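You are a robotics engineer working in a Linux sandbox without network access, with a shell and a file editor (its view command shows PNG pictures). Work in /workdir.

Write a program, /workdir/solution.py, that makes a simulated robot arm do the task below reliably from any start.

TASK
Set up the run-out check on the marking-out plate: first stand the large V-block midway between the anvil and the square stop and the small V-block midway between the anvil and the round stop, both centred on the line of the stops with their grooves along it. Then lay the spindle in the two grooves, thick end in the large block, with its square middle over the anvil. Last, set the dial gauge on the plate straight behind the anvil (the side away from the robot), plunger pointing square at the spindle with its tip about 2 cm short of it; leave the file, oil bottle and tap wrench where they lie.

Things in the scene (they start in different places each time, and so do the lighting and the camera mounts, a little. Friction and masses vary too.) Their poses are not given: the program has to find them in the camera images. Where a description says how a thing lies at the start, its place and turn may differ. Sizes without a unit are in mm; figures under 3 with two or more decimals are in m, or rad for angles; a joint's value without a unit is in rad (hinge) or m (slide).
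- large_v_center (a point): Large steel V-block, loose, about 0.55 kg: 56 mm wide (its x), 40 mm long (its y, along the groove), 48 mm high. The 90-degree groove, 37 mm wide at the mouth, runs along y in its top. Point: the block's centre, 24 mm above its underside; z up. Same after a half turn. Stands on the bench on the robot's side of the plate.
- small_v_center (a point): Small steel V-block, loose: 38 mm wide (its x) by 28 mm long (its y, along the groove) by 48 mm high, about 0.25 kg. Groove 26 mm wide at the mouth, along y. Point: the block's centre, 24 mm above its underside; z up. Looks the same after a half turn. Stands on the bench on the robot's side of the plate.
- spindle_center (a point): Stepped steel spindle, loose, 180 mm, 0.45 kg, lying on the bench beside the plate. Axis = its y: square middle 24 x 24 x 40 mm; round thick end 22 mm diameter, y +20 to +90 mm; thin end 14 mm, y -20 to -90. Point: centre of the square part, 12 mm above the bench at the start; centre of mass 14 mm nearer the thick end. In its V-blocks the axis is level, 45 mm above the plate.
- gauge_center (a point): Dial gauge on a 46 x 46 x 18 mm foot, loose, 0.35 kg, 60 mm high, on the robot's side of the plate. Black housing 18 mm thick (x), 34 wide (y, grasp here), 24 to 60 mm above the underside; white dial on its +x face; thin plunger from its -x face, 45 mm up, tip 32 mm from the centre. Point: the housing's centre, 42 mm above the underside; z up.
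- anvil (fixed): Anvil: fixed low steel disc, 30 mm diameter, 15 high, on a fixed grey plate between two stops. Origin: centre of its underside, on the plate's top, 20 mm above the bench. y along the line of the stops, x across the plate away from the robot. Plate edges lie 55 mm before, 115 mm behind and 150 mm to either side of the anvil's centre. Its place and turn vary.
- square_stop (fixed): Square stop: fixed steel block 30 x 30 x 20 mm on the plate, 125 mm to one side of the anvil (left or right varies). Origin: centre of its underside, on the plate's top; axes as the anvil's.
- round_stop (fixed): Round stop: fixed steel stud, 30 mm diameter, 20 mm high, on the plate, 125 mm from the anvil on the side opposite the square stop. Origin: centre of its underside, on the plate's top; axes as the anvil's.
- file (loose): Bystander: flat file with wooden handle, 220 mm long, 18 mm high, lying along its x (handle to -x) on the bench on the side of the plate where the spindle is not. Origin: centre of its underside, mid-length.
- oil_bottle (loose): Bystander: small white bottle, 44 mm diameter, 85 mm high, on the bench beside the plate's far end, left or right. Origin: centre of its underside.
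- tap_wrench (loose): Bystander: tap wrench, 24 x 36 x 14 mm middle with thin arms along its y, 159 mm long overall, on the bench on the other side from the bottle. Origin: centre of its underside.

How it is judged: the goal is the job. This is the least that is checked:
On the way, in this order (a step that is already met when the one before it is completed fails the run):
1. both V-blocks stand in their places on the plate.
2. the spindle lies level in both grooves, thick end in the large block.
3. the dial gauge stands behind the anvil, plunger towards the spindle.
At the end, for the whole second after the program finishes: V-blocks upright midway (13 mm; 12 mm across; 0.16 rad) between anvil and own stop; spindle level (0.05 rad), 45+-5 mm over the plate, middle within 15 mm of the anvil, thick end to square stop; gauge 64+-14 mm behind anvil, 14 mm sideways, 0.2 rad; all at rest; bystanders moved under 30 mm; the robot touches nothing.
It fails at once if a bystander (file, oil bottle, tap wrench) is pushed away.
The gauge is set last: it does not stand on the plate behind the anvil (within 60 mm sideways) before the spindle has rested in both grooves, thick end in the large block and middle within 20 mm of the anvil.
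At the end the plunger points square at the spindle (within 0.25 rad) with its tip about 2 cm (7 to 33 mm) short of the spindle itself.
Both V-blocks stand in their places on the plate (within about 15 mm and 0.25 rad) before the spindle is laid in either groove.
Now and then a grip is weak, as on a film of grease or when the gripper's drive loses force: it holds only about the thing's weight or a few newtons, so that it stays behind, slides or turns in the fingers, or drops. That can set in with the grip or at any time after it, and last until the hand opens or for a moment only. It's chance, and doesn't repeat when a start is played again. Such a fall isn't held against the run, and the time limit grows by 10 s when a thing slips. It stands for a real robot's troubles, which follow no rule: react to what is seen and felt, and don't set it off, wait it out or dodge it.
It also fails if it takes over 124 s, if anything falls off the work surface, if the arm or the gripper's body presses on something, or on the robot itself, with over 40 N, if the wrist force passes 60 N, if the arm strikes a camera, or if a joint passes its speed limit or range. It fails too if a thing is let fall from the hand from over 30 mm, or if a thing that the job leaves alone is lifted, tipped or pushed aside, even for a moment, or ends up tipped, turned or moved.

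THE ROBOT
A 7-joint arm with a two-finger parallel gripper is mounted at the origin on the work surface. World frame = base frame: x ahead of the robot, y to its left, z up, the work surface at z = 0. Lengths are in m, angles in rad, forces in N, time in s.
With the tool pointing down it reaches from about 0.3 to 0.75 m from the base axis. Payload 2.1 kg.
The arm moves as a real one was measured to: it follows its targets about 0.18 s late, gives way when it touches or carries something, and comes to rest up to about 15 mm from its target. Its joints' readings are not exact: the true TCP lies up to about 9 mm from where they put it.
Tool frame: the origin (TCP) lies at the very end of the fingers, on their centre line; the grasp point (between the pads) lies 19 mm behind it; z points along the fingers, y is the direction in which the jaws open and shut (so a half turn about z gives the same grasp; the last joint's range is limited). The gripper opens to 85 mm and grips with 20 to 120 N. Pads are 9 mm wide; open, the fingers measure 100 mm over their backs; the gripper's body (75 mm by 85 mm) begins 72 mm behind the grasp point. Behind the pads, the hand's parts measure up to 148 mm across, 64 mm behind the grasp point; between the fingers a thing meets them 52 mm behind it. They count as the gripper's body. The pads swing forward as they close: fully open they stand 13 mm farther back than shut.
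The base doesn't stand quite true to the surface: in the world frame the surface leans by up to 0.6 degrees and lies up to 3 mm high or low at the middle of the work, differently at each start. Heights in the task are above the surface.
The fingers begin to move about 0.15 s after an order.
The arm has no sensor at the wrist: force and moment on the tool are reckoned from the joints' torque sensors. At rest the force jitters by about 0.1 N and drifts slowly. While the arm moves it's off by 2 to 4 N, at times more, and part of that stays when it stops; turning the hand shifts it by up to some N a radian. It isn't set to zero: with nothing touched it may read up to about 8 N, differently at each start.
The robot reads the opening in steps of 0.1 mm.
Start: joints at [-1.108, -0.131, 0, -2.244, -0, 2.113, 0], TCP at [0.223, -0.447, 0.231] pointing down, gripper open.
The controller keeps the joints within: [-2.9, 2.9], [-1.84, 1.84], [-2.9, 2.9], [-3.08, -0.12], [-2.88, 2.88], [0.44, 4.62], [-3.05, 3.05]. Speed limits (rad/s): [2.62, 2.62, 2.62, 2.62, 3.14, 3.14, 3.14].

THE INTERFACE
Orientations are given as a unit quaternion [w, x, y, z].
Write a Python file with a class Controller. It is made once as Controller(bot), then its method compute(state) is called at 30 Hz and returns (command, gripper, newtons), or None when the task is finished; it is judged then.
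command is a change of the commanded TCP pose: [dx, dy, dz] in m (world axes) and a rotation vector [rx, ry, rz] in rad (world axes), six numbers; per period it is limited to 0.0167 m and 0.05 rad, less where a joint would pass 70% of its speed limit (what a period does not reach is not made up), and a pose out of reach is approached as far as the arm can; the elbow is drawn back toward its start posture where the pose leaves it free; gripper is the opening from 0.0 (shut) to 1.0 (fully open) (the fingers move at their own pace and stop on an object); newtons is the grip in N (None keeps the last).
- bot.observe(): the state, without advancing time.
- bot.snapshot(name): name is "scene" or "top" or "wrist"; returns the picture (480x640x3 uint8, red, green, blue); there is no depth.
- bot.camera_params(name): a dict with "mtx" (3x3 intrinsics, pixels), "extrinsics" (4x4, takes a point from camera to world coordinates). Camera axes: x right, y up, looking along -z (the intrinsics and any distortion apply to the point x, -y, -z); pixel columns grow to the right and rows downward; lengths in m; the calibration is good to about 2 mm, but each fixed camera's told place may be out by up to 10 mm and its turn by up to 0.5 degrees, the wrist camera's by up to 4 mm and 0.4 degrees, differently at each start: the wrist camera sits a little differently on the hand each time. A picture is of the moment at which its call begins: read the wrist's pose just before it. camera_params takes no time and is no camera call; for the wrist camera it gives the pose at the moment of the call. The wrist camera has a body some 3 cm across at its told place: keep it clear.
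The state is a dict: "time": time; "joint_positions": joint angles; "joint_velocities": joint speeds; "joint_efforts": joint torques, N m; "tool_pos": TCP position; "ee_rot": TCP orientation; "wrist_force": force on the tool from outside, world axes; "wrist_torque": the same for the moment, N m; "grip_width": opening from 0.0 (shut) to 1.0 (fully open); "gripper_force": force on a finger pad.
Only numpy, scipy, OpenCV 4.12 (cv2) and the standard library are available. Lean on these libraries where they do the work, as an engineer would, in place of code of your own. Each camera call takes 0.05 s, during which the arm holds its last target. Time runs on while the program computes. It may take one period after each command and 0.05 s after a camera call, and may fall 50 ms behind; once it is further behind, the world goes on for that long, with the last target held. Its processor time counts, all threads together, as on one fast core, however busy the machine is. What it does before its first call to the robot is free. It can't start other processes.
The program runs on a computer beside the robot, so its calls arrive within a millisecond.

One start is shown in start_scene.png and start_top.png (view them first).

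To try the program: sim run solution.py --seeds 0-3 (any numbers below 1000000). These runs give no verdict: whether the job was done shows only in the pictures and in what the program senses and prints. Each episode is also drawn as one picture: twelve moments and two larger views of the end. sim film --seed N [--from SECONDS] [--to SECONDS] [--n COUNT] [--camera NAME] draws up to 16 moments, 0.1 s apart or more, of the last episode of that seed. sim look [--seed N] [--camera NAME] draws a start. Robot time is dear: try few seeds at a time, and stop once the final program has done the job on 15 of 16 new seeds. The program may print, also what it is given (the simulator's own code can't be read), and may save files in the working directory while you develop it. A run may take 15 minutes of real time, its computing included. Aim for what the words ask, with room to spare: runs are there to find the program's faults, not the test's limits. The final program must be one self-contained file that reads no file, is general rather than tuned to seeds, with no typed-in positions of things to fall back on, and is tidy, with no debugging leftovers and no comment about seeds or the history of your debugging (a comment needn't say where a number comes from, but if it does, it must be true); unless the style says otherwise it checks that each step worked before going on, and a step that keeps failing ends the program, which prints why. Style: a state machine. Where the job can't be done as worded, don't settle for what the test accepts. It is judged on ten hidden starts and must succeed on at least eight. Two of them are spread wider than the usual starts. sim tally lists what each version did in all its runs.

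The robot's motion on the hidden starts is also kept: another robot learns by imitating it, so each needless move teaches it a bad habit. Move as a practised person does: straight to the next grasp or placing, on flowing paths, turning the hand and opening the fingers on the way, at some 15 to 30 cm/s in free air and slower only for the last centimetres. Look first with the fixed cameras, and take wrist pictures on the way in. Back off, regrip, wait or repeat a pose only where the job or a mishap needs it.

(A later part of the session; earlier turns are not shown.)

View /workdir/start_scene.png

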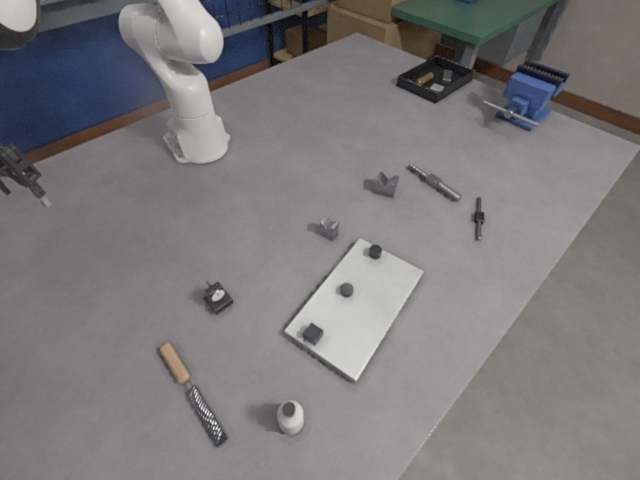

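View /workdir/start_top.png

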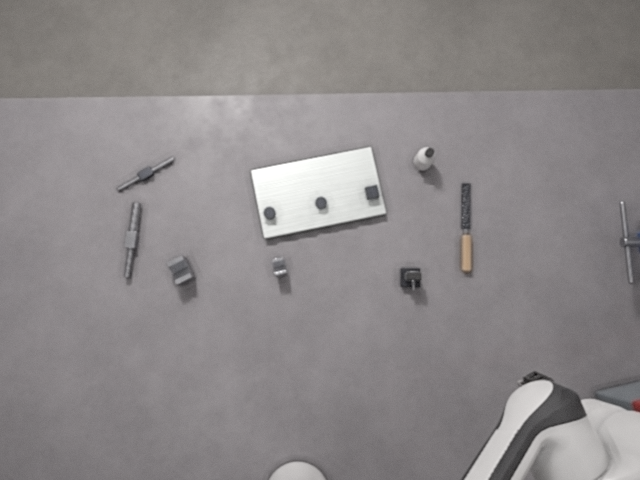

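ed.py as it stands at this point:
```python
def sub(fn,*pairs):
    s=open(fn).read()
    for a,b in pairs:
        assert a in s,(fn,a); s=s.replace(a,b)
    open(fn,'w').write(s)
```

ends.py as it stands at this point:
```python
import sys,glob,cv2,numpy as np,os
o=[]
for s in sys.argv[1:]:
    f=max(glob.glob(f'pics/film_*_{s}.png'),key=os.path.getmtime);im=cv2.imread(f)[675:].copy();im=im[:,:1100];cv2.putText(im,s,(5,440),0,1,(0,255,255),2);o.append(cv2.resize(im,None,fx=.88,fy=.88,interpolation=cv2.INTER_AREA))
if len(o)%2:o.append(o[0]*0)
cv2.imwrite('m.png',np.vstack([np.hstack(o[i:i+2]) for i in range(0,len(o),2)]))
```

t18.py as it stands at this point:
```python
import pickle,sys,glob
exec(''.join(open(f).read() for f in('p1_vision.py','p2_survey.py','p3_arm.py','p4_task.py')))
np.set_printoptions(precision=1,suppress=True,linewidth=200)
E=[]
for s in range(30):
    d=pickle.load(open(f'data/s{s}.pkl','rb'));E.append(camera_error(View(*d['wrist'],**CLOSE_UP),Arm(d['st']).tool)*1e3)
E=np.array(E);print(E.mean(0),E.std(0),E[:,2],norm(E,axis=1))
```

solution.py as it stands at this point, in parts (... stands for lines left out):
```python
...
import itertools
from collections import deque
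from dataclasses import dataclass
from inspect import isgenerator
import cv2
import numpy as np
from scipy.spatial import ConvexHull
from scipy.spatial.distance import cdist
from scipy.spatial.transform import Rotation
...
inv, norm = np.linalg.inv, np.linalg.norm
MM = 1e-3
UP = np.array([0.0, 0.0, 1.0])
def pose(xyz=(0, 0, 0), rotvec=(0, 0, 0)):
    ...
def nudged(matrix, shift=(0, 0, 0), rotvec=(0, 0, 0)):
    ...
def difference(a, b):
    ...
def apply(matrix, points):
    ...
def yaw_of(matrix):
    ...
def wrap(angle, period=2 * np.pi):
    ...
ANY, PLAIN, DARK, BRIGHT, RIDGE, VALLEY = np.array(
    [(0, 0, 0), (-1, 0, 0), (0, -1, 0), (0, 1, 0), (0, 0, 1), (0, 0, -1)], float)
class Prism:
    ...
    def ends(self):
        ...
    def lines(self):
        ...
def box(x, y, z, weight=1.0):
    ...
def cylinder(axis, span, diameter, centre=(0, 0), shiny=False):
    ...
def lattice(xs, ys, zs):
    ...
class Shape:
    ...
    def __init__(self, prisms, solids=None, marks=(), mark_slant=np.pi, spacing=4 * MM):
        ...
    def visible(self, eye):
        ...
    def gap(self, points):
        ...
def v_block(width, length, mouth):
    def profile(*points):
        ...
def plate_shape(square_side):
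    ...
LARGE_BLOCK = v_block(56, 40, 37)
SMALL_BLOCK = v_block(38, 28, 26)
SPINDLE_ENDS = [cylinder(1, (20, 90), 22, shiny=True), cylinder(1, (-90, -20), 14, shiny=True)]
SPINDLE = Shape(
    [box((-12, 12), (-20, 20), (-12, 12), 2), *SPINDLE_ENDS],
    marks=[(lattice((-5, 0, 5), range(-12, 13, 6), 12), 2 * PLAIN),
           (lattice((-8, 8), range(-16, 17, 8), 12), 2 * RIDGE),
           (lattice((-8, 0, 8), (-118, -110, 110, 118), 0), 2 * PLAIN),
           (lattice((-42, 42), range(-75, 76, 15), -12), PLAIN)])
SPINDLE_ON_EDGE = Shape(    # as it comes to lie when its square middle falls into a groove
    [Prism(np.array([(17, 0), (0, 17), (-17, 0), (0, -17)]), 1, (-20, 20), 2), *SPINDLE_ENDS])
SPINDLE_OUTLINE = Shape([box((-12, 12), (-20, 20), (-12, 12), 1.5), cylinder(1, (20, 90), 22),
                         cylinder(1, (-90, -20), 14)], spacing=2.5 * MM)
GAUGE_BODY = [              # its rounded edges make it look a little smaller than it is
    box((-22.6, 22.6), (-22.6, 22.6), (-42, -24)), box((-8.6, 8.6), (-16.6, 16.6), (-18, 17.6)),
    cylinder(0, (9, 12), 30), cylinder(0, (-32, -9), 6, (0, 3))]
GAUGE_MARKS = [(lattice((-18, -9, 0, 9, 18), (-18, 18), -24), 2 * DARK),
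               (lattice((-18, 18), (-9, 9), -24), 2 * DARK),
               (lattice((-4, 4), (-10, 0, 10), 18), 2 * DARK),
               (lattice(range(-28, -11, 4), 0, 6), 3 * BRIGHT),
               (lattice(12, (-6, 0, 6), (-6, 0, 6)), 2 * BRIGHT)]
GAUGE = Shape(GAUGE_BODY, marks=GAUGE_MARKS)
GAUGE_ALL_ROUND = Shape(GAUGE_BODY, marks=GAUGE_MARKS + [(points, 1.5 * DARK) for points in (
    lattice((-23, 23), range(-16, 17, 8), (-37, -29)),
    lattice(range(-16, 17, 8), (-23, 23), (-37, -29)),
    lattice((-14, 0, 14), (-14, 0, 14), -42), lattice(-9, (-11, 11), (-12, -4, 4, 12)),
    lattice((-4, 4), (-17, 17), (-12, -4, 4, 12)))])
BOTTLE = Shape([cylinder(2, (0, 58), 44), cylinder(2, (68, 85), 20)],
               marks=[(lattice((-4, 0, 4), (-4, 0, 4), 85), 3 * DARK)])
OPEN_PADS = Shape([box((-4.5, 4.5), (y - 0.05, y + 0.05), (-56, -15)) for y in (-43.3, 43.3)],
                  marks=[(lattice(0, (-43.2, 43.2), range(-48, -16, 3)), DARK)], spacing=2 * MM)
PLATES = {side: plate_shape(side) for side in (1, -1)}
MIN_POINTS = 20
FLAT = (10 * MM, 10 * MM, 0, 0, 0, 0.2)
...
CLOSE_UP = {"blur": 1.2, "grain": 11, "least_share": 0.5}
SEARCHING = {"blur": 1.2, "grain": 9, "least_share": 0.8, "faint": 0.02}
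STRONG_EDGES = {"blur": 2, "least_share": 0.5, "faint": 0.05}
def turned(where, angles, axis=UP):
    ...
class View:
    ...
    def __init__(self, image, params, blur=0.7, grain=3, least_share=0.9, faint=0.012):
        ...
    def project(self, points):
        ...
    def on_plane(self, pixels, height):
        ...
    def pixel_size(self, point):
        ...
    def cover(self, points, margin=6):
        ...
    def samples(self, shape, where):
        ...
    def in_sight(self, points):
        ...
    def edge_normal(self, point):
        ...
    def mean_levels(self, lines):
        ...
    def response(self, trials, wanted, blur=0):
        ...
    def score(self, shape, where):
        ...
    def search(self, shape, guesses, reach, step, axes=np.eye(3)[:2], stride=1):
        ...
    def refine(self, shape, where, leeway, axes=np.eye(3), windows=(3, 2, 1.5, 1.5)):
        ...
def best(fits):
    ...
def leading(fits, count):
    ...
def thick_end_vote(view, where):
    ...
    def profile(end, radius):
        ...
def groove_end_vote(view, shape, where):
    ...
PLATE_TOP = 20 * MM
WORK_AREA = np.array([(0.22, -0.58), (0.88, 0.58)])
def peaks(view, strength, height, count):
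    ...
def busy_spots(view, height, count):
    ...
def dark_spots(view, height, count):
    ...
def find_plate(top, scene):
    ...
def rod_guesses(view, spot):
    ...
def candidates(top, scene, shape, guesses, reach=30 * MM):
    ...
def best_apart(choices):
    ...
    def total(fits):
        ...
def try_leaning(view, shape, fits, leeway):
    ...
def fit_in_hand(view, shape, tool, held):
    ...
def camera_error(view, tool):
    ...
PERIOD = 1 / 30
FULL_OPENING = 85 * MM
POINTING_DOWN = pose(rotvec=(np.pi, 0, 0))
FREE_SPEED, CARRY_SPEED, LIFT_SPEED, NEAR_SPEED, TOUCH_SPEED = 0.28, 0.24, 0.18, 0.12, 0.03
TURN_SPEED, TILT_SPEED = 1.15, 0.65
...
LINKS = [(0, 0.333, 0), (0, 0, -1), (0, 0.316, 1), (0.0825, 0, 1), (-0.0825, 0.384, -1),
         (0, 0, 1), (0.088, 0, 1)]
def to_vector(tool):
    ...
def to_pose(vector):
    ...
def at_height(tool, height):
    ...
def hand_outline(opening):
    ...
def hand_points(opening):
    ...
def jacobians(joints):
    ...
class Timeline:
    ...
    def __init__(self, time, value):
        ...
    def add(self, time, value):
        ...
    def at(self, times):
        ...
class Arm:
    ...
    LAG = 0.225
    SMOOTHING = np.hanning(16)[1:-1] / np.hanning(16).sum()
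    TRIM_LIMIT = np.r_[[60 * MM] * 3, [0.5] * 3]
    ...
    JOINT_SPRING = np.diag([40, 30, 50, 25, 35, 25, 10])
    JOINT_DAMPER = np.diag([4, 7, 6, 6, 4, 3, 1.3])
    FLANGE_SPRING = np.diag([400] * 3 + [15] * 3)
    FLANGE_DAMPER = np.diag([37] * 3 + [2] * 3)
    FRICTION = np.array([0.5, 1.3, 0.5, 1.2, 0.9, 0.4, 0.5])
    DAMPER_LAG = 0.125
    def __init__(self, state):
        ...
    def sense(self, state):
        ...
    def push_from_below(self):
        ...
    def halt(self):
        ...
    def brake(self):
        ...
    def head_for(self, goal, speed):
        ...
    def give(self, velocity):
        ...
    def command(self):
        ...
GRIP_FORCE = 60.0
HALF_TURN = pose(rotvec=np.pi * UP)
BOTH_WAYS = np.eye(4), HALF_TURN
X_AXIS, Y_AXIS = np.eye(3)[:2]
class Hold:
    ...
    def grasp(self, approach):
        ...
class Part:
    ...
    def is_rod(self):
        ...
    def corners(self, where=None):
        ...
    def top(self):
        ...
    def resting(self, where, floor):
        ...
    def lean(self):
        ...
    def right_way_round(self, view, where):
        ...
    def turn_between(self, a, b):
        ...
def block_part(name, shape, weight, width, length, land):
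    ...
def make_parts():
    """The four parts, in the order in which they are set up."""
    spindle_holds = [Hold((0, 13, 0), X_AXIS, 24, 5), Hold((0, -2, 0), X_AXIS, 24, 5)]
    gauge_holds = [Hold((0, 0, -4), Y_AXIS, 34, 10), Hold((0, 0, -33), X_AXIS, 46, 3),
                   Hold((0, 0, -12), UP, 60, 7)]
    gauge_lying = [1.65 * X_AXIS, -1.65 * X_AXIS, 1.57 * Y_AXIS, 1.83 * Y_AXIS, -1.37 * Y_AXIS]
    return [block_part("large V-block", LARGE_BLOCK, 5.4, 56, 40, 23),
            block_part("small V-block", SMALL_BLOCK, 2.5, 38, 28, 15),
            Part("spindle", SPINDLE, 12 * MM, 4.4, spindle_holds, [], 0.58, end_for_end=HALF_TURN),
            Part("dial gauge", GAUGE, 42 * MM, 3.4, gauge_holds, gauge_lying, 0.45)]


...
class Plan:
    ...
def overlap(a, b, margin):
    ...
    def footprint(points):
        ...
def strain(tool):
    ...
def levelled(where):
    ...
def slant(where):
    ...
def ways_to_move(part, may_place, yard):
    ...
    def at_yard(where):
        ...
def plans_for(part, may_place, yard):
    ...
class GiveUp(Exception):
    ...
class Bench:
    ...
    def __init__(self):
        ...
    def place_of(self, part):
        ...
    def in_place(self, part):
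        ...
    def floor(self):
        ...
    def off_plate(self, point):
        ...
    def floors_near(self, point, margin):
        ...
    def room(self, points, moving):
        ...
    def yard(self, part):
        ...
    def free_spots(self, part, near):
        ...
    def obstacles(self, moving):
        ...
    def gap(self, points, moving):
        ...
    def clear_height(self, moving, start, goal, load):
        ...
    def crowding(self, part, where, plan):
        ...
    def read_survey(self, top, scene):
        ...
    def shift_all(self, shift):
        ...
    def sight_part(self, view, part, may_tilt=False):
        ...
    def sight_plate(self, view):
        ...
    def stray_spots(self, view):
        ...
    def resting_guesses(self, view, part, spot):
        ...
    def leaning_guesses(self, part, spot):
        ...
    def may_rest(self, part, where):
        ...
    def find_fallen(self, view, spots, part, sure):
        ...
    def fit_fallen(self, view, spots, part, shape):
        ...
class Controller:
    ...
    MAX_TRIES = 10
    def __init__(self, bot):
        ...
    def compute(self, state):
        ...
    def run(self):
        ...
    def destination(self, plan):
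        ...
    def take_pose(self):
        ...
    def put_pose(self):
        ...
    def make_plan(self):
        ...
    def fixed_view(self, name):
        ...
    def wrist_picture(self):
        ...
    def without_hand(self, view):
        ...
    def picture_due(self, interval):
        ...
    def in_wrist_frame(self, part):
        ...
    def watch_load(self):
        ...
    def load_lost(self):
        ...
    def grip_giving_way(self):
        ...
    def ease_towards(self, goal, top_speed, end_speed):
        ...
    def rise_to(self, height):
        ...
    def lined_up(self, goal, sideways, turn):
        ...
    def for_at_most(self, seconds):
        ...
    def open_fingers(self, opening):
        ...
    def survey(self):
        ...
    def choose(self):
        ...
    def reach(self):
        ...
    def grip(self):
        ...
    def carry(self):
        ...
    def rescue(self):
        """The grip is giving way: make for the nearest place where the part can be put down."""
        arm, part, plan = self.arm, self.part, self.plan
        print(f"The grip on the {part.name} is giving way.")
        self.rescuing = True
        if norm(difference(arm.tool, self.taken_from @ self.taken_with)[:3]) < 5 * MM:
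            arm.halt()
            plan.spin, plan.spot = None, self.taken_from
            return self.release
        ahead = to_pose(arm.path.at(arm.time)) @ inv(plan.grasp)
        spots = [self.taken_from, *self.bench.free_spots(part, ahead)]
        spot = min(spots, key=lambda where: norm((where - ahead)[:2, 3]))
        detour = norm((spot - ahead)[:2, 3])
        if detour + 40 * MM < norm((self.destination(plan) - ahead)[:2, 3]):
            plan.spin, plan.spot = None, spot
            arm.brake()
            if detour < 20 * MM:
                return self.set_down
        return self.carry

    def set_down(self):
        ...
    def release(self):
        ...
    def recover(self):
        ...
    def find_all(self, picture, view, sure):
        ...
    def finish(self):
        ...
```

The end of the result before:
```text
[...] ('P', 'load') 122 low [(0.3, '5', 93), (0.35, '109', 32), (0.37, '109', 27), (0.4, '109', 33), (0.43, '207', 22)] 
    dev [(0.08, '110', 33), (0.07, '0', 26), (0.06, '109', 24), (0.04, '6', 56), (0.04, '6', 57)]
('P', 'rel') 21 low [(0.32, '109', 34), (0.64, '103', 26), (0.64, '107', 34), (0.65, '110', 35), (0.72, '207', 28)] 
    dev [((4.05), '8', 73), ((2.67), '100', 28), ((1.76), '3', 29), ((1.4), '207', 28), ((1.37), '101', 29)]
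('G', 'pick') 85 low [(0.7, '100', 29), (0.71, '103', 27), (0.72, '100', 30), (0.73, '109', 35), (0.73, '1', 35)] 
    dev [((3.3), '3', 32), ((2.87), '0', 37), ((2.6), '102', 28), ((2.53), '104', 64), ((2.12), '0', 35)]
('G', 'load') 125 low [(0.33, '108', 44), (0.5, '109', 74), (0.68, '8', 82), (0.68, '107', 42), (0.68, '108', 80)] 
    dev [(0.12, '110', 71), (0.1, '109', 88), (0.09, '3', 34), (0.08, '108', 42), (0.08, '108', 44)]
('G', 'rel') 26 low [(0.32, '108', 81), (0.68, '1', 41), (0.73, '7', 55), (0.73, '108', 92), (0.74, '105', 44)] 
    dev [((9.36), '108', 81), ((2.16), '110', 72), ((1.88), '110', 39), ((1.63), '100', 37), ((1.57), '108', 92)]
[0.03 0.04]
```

```bash
cd /workdir; python3 - <<'EOF'
from ed import sub
sub('p4_task.py',("[], 0.58, end","[], 0.55, end"),('is giving way.")','is giving way (pad force {arm.squeeze:.0f} N).")'))
EOF
cat p1_vision.py p2_survey.py p3_arm.py p4_task.py > solution.py; awk 'length>100{print FNR": "$0}' solution.py; grep -n "^ *#\|  # " solution.py | grep -v -- "-----"; sim run solution.py --seeds 205,300-304 | grep -v "drawn\|printed:"; python3 ends.py 205 300 301 302 303 304
```

View /workdir/m.png

```text
63:# How a picture should look at a point, as weights on its busyness, tone and relief.
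76:    shiny: bool = False     # seen as a bright ridge between dark flanks, not as an outline
136:        self.depths[on_axis] = 1.0      # a rod does not hide its own axis
187:SPINDLE_ON_EDGE = Shape(    # as it comes to lie when its square middle falls into a groove
191:GAUGE_BODY = [              # its rounded edges make it look a little smaller than it is
216:# Settings for wrist pictures; the plate's brushed grain does not count among strong edges.
237:        # Doubled angles make an edge count whichever side is brighter; scaling by the
238:        # strongest neighbour makes faint edges count nearly as much as strong ones.
280:        # A shape that is mostly out of sight must not score well on what little is left.
530:# Modified Denavit-Hartenberg parameters: reach, rise, and twist in quarter turns.
592:        if time - self.rows[-1][0] > 4 * PERIOD:        # the last value stood during a pause
606:    # A spring-and-damper model of the arm, checked against its logged motion.
624:        self.load = self.borne = 0.0        # the weight in the hand, and the share made up for
701:    jaws: np.ndarray        # the direction in which the jaws close
703:    depth: float            # how far the fingertips reach past the centre
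715:    rest: float             # height of its origin above what it stands on
716:    weight: float           # in newtons
717:    holds: list             # the preferred one first
718:    lying: list             # turns that lay it on its other sides
719:    good_fit: float         # the least score that counts as seeing it
720:    reversible: bool = False            # it is the same after a half turn about z
721:    end_for_end: np.ndarray = None      # a turn that leaves it looking much the same
723:    confidence: float = 0.0             # how far the pictures favour that pose over its twin
790:    grasp: np.ndarray       # the tool's pose in the part's frame
793:    spin: np.ndarray        # which way round it goes into its place, or else
794:    spot: np.ndarray        # the pose in which it is put on the bench for now
811:    straightened = outward @ tool[:2, 2]        # pointing outward brings the wrist near lock
844:            # Stand it up: the hand leans one way to take it and the other way to put it down.
850:        # Or move it as it lies, turned so that the hand can then lean sideways for it.
880:        self.top = self.bare = None     # the first top view, and its pixels' distance from clutter
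881:        self.aligned = False            # the fixed cameras' error has been measured
906:        # A part already checked from close by is not moved again over a rougher look.
1061:        # The long sides alone do not tell where the plate is along the line of the stops.
1135:        # With more freedom a wrong fit scores higher too, so these start behind.
1156:        self.part = None            # the part being moved
1157:        self.may_place = True       # false if it is only being moved out of the way
1159:        self.taken_from = None      # the part's pose when the fingers closed
1160:        self.taken_with = None      # and the grasp they had then
1163:        self.rescuing = False       # the grip is known to be weak
1402:        # Closing centres and squares the part; along the pads it stays where it was.
1497:        # Heights to look from, each with how sure of a find it must be.
1499:        if part.where is self.taken_from:       # it has most likely just stayed behind
seed 205: ran (32.82 s, 1.57 s of it while the program computed)
  peaks (forces smoothed over 0.04 s; joint_speed as a share of its limit): {'wrist_N': 15.05, 'joint_speed': 0.48}
    The run-out check is set up.
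seed 300: ran (33.13 s, 1.68 s of it while the program computed)
  peaks (forces smoothed over 0.04 s; joint_speed as a share of its limit): {'wrist_N': 15.63, 'joint_speed': 0.48}
    The run-out check is set up.
seed 301: ran (32.87 s, 1.73 s of it while the program computed)
  peaks (forces smoothed over 0.04 s; joint_speed as a share of its limit): {'wrist_N': 11.39, 'joint_speed': 0.41}
    The run-out check is set up.
seed 302: ran (31.6 s, 1.82 s of it while the program computed)
  peaks (forces smoothed over 0.04 s; joint_speed as a share of its limit): {'wrist_N': 12.26, 'joint_speed': 0.56}
    The grip on the small V-block is giving way (pad force 28 N).
    The run-out check is set up.
seed 303: ran (31.72 s, 1.49 s of it while the program computed)
  peaks (forces smoothed over 0.04 s; joint_speed as a share of its limit): {'wrist_N': 10.84, 'joint_speed': 0.48}
    The run-out check is set up.
seed 304: ran (32.84 s, 1.68 s of it while the program computed)
  peaks (forces smoothed over 0.04 s; joint_speed as a share of its limit): {'wrist_N': 10.22, 'joint_speed': 0.53}
    The run-out check is set up.
6 run
```

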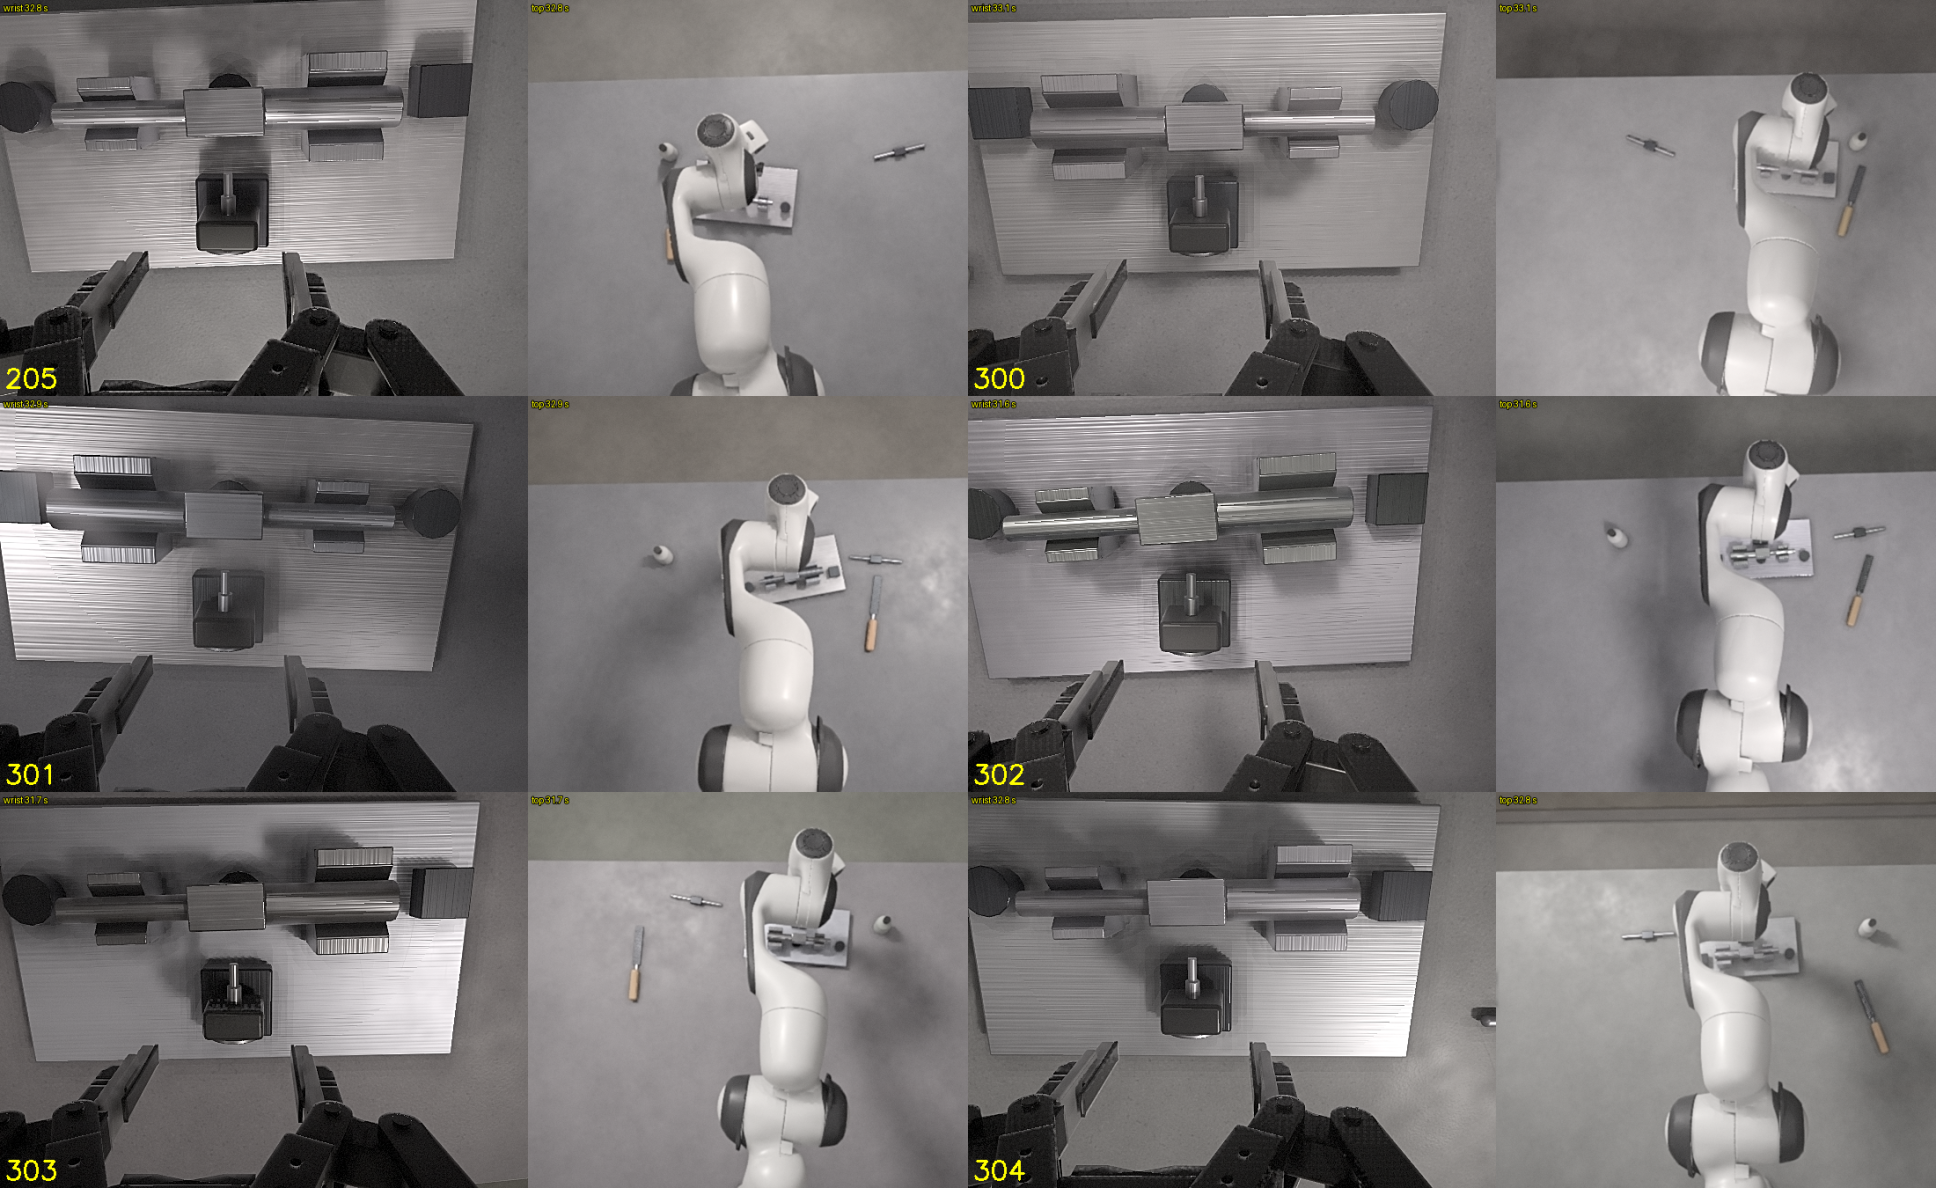

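```bash
cd /workdir; sim run solution.py --seeds 305-310 | grep -v "drawn\|printed:"; python3 ends.py 305 306 307 308 309 310
```

View /workdir/m.png

```text
seed 305: ran (32.29 s, 1.49 s of it while the program computed)
  peaks (forces smoothed over 0.04 s; joint_speed as a share of its limit): {'wrist_N': 10.56, 'joint_speed': 0.43}
    The run-out check is set up.
seed 306: ran (33.36 s, 1.52 s of it while the program computed)
  peaks (forces smoothed over 0.04 s; joint_speed as a share of its limit): {'wrist_N': 13.08, 'joint_speed': 0.45}
    The grip on the dial gauge is giving way (pad force 8 N).
    The run-out check is set up.
seed 307: ran (31.63 s, 1.57 s of it while the program computed)
  peaks (forces smoothed over 0.04 s; joint_speed as a share of its limit): {'wrist_N': 11.28, 'joint_speed': 0.55}
    The run-out check is set up.
seed 308: ran (32.15 s, 1.48 s of it while the program computed)
  peaks (forces smoothed over 0.04 s; joint_speed as a share of its limit): {'wrist_N': 12.32, 'joint_speed': 0.43}
    The run-out check is set up.
seed 309: ran (31.9 s, 1.47 s of it while the program computed)
  peaks (forces smoothed over 0.04 s; joint_speed as a share of its limit): {'wrist_N': 13.13, 'joint_speed': 0.41}
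    The run-out check is set up.
seed 310: ran (33.29 s, 1.54 s of it while the program computed)
  peaks (forces smoothed over 0.04 s; joint_speed as a share of its limit): {'wrist_N': 11.25, 'joint_speed': 0.45}
    The grip on the spindle is giving way (pad force 25 N).
    The run-out check is set up.
6 run
```

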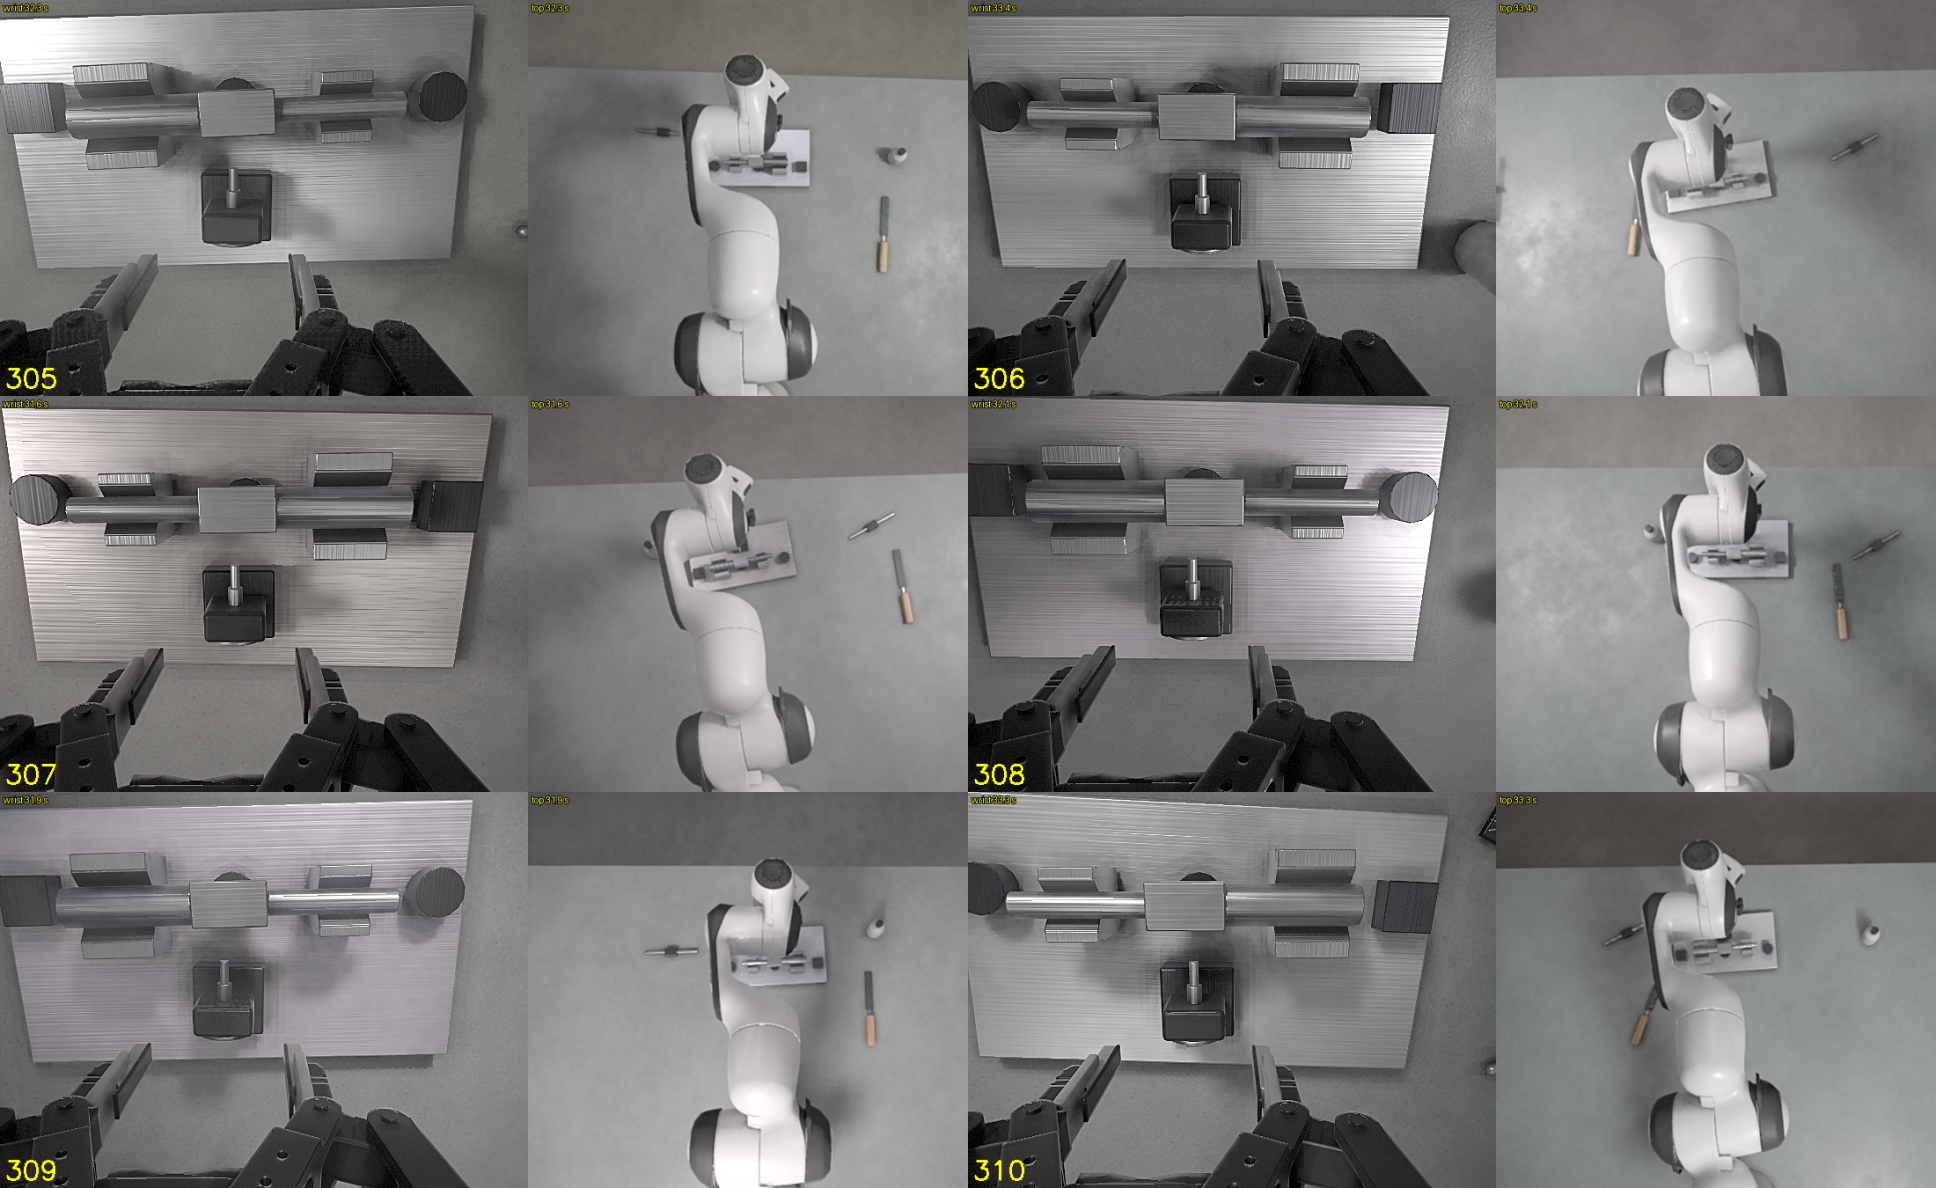

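```bash
cd /workdir; sim run solution.py --seeds 311-315 | grep -v "drawn\|printed:"; python3 ends.py 311 312 313 314 315; sim tally
```

View /workdir/m.png

```text
seed 311: ran (33.17 s, 1.49 s of it while the program computed)
  peaks (forces smoothed over 0.04 s; joint_speed as a share of its limit): {'wrist_N': 11.53, 'joint_speed': 0.41}
    The run-out check is set up.
seed 312: ran (32.2 s, 1.58 s of it while the program computed)
  peaks (forces smoothed over 0.04 s; joint_speed as a share of its limit): {'wrist_N': 11.52, 'joint_speed': 0.56}
    The grip on the dial gauge is giving way (pad force 22 N).
    The run-out check is set up.
seed 313: ran (34.08 s, 1.56 s of it while the program computed)
  peaks (forces smoothed over 0.04 s; joint_speed as a share of its limit): {'wrist_N': 11.25, 'joint_speed': 0.42}
    The run-out check is set up.
seed 314: ran (32.44 s, 1.51 s of it while the program computed)
  peaks (forces smoothed over 0.04 s; joint_speed as a share of its limit): {'wrist_N': 11.0, 'joint_speed': 0.52}
    The grip on the spindle is giving way (pad force 29 N).
    The run-out check is set up.
seed 315: ran (31.59 s, 1.49 s of it while the program computed)
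  peaks (forces smoothed over 0.04 s; joint_speed as a share of its limit): {'wrist_N': 12.49, 'joint_speed': 0.51}
    The run-out check is set up.
5 run
versions 1-3: 34 runs
version 4, dev.py: 2 runs, on seeds 0-1; peak wrist force 18 N, highest fall 8 mm, largest shift of a thing to be left alone 0 mm
version 5, dev.py: 4 runs, on seeds 1-4; peak wrist force 13 N, highest fall 0 mm, largest shift of a thing to be left alone 0 mm
version 6, dev.py: 4 runs, on seeds 5-8; peak wrist force 47 N, highest fall 50 mm, largest shift of a thing to be left alone 22 mm
version 7, dev.py: 4 runs, on seeds 5-8; peak wrist force 16 N, highest fall 54 mm, largest shift of a thing to be left alone 26 mm
version 8, dev.py: 4 runs, on seeds 100-103; peak wrist force 11 N, highest fall 0 mm, largest shift of a thing to be left alone 0 mm
version 9, dev.py: 4 runs, on seeds 104-107; peak wrist force 13 N, highest fall 42 mm, largest shift of a thing to be left alone 0 mm
version 10, dev.py: 1 runs, on seeds 105; peak wrist force 11 N, highest fall 43 mm, largest shift of a thing to be left alone 0 mm
version 11, dev.py: 3 runs, on seeds 108-110; peak wrist force 16 N, highest fall 19 mm, largest shift of a thing to be left alone 0 mm
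version 12, dev.py: 3 runs, on seeds 108-110; peak wrist force 15 N, highest fall 50 mm, largest shift of a thing to be left alone 0 mm
version 13, solution.py: 10 runs, on seeds 200-209; peak wrist force 15 N, highest fall 0 mm, largest shift of a thing to be left alone 0 mm
version 14, dev.py: 2 runs, on seeds 205,207; peak wrist force 16 N, highest fall 0 mm, largest shift of a thing to be left alone 0 mm
version 15, solution.py as it stands: 17 runs, on seeds 205,300-315; peak wrist force 16 N, highest fall 0 mm, largest shift of a thing to be left alone 0 mm
```

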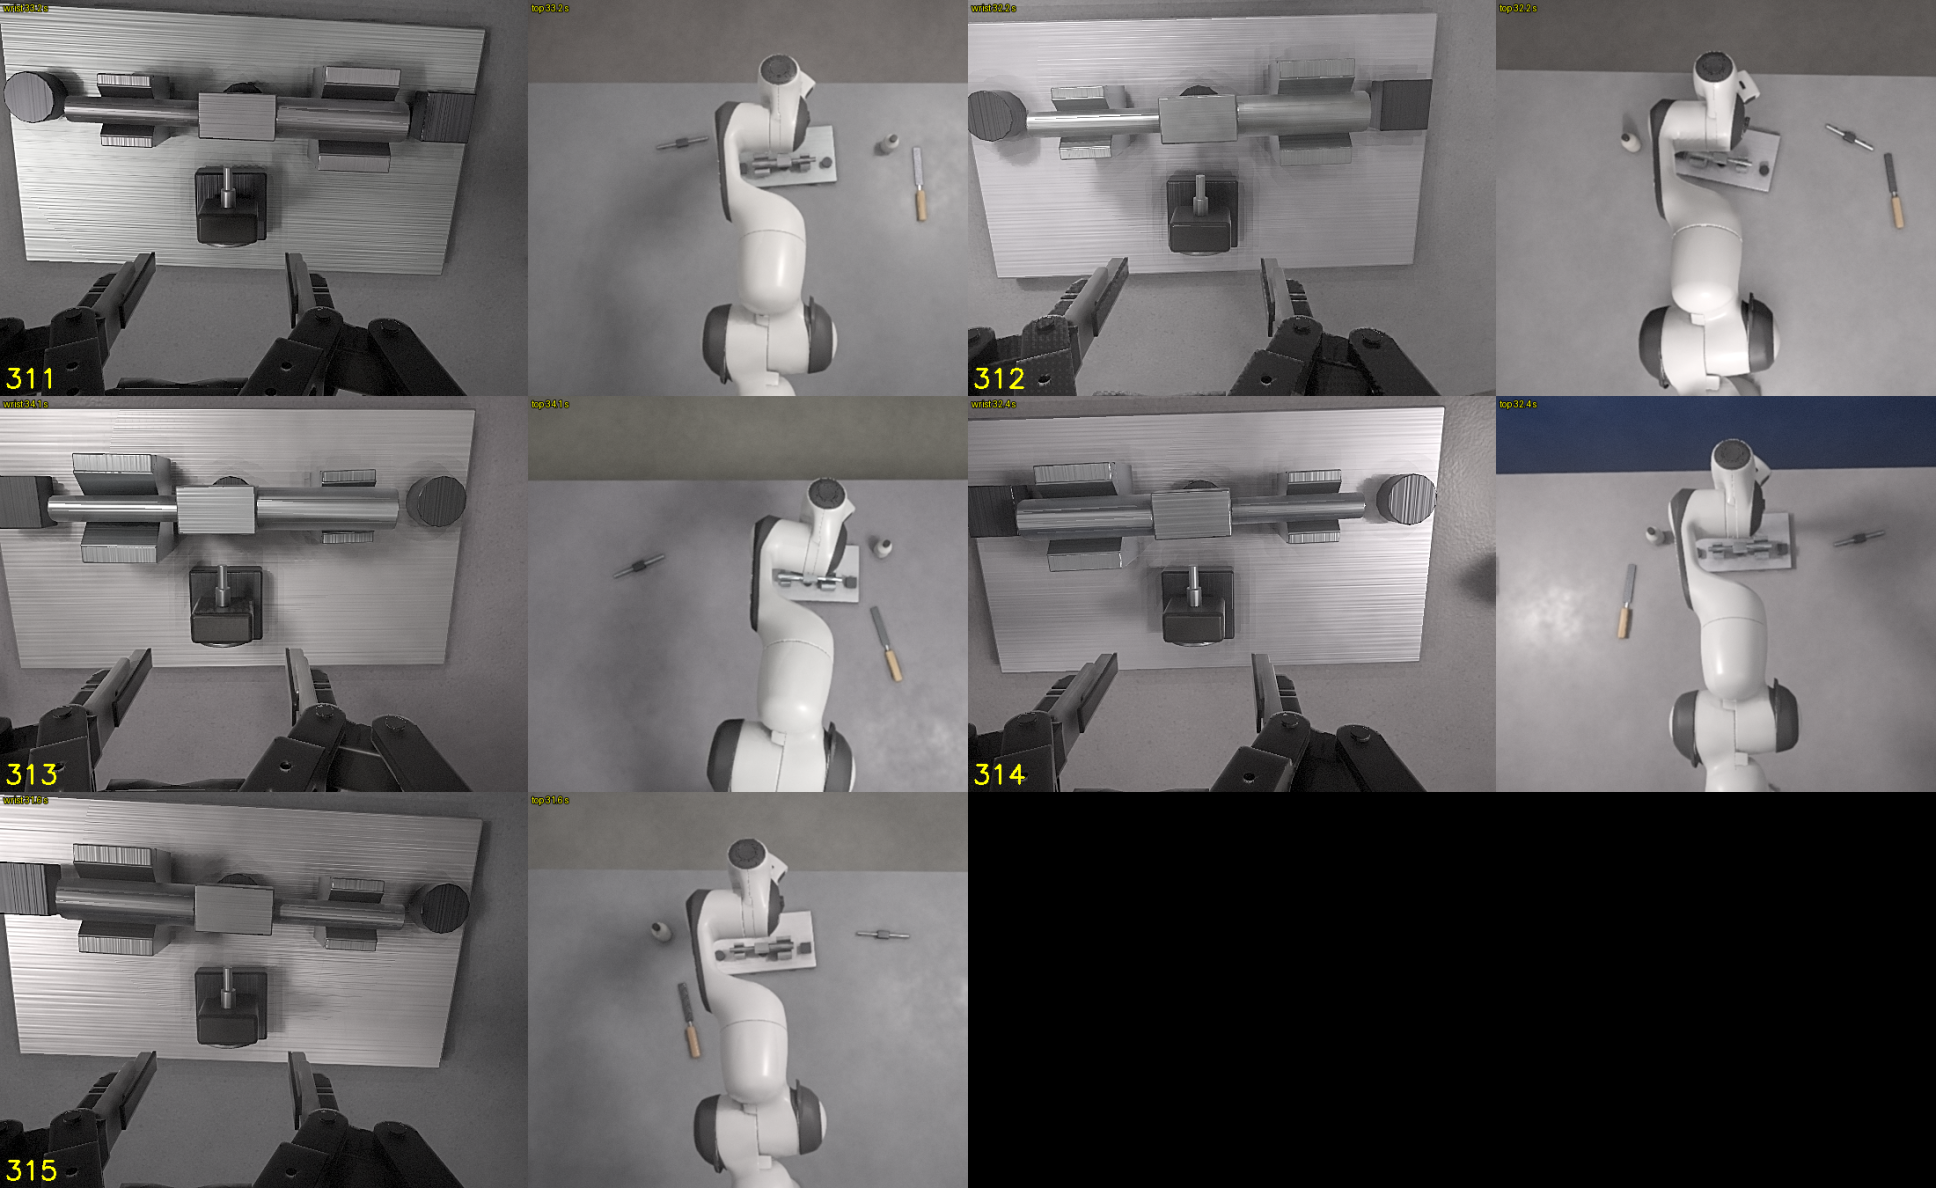

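```bash
cd /workdir; sim film --seed 313 --from 15.5 --to 25 --n 16 --camera wrist; cat p1_vision.py p2_survey.py p3_arm.py p4_task.py | cmp - solution.py && echo same; grep -n "open(\|pickle\|seed\|debug\|import os" solution.py; cp $(ls -t pics/part_*_313.png | head -1) m.png
```

View /workdir/m.png

```text
picture: /workdir/pics/part_4_313.png
same
```

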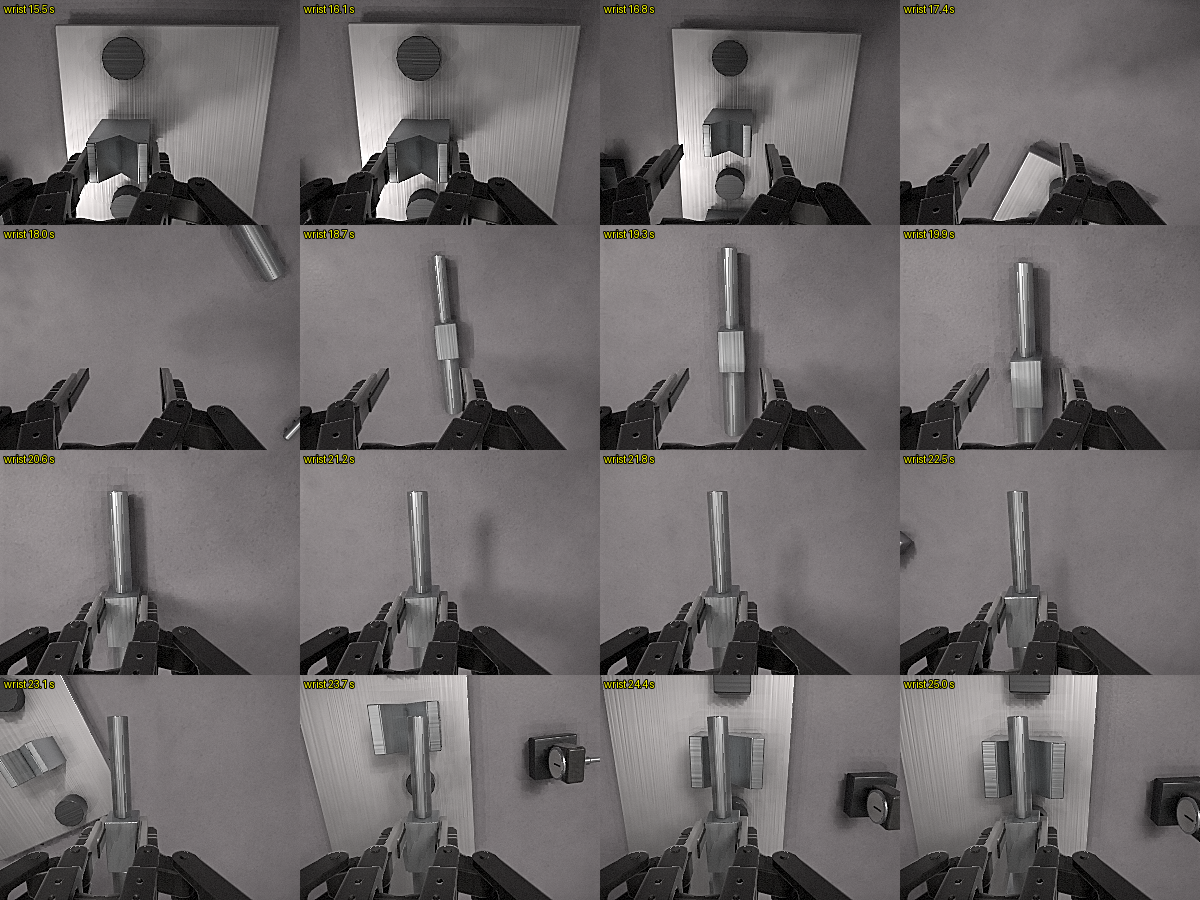

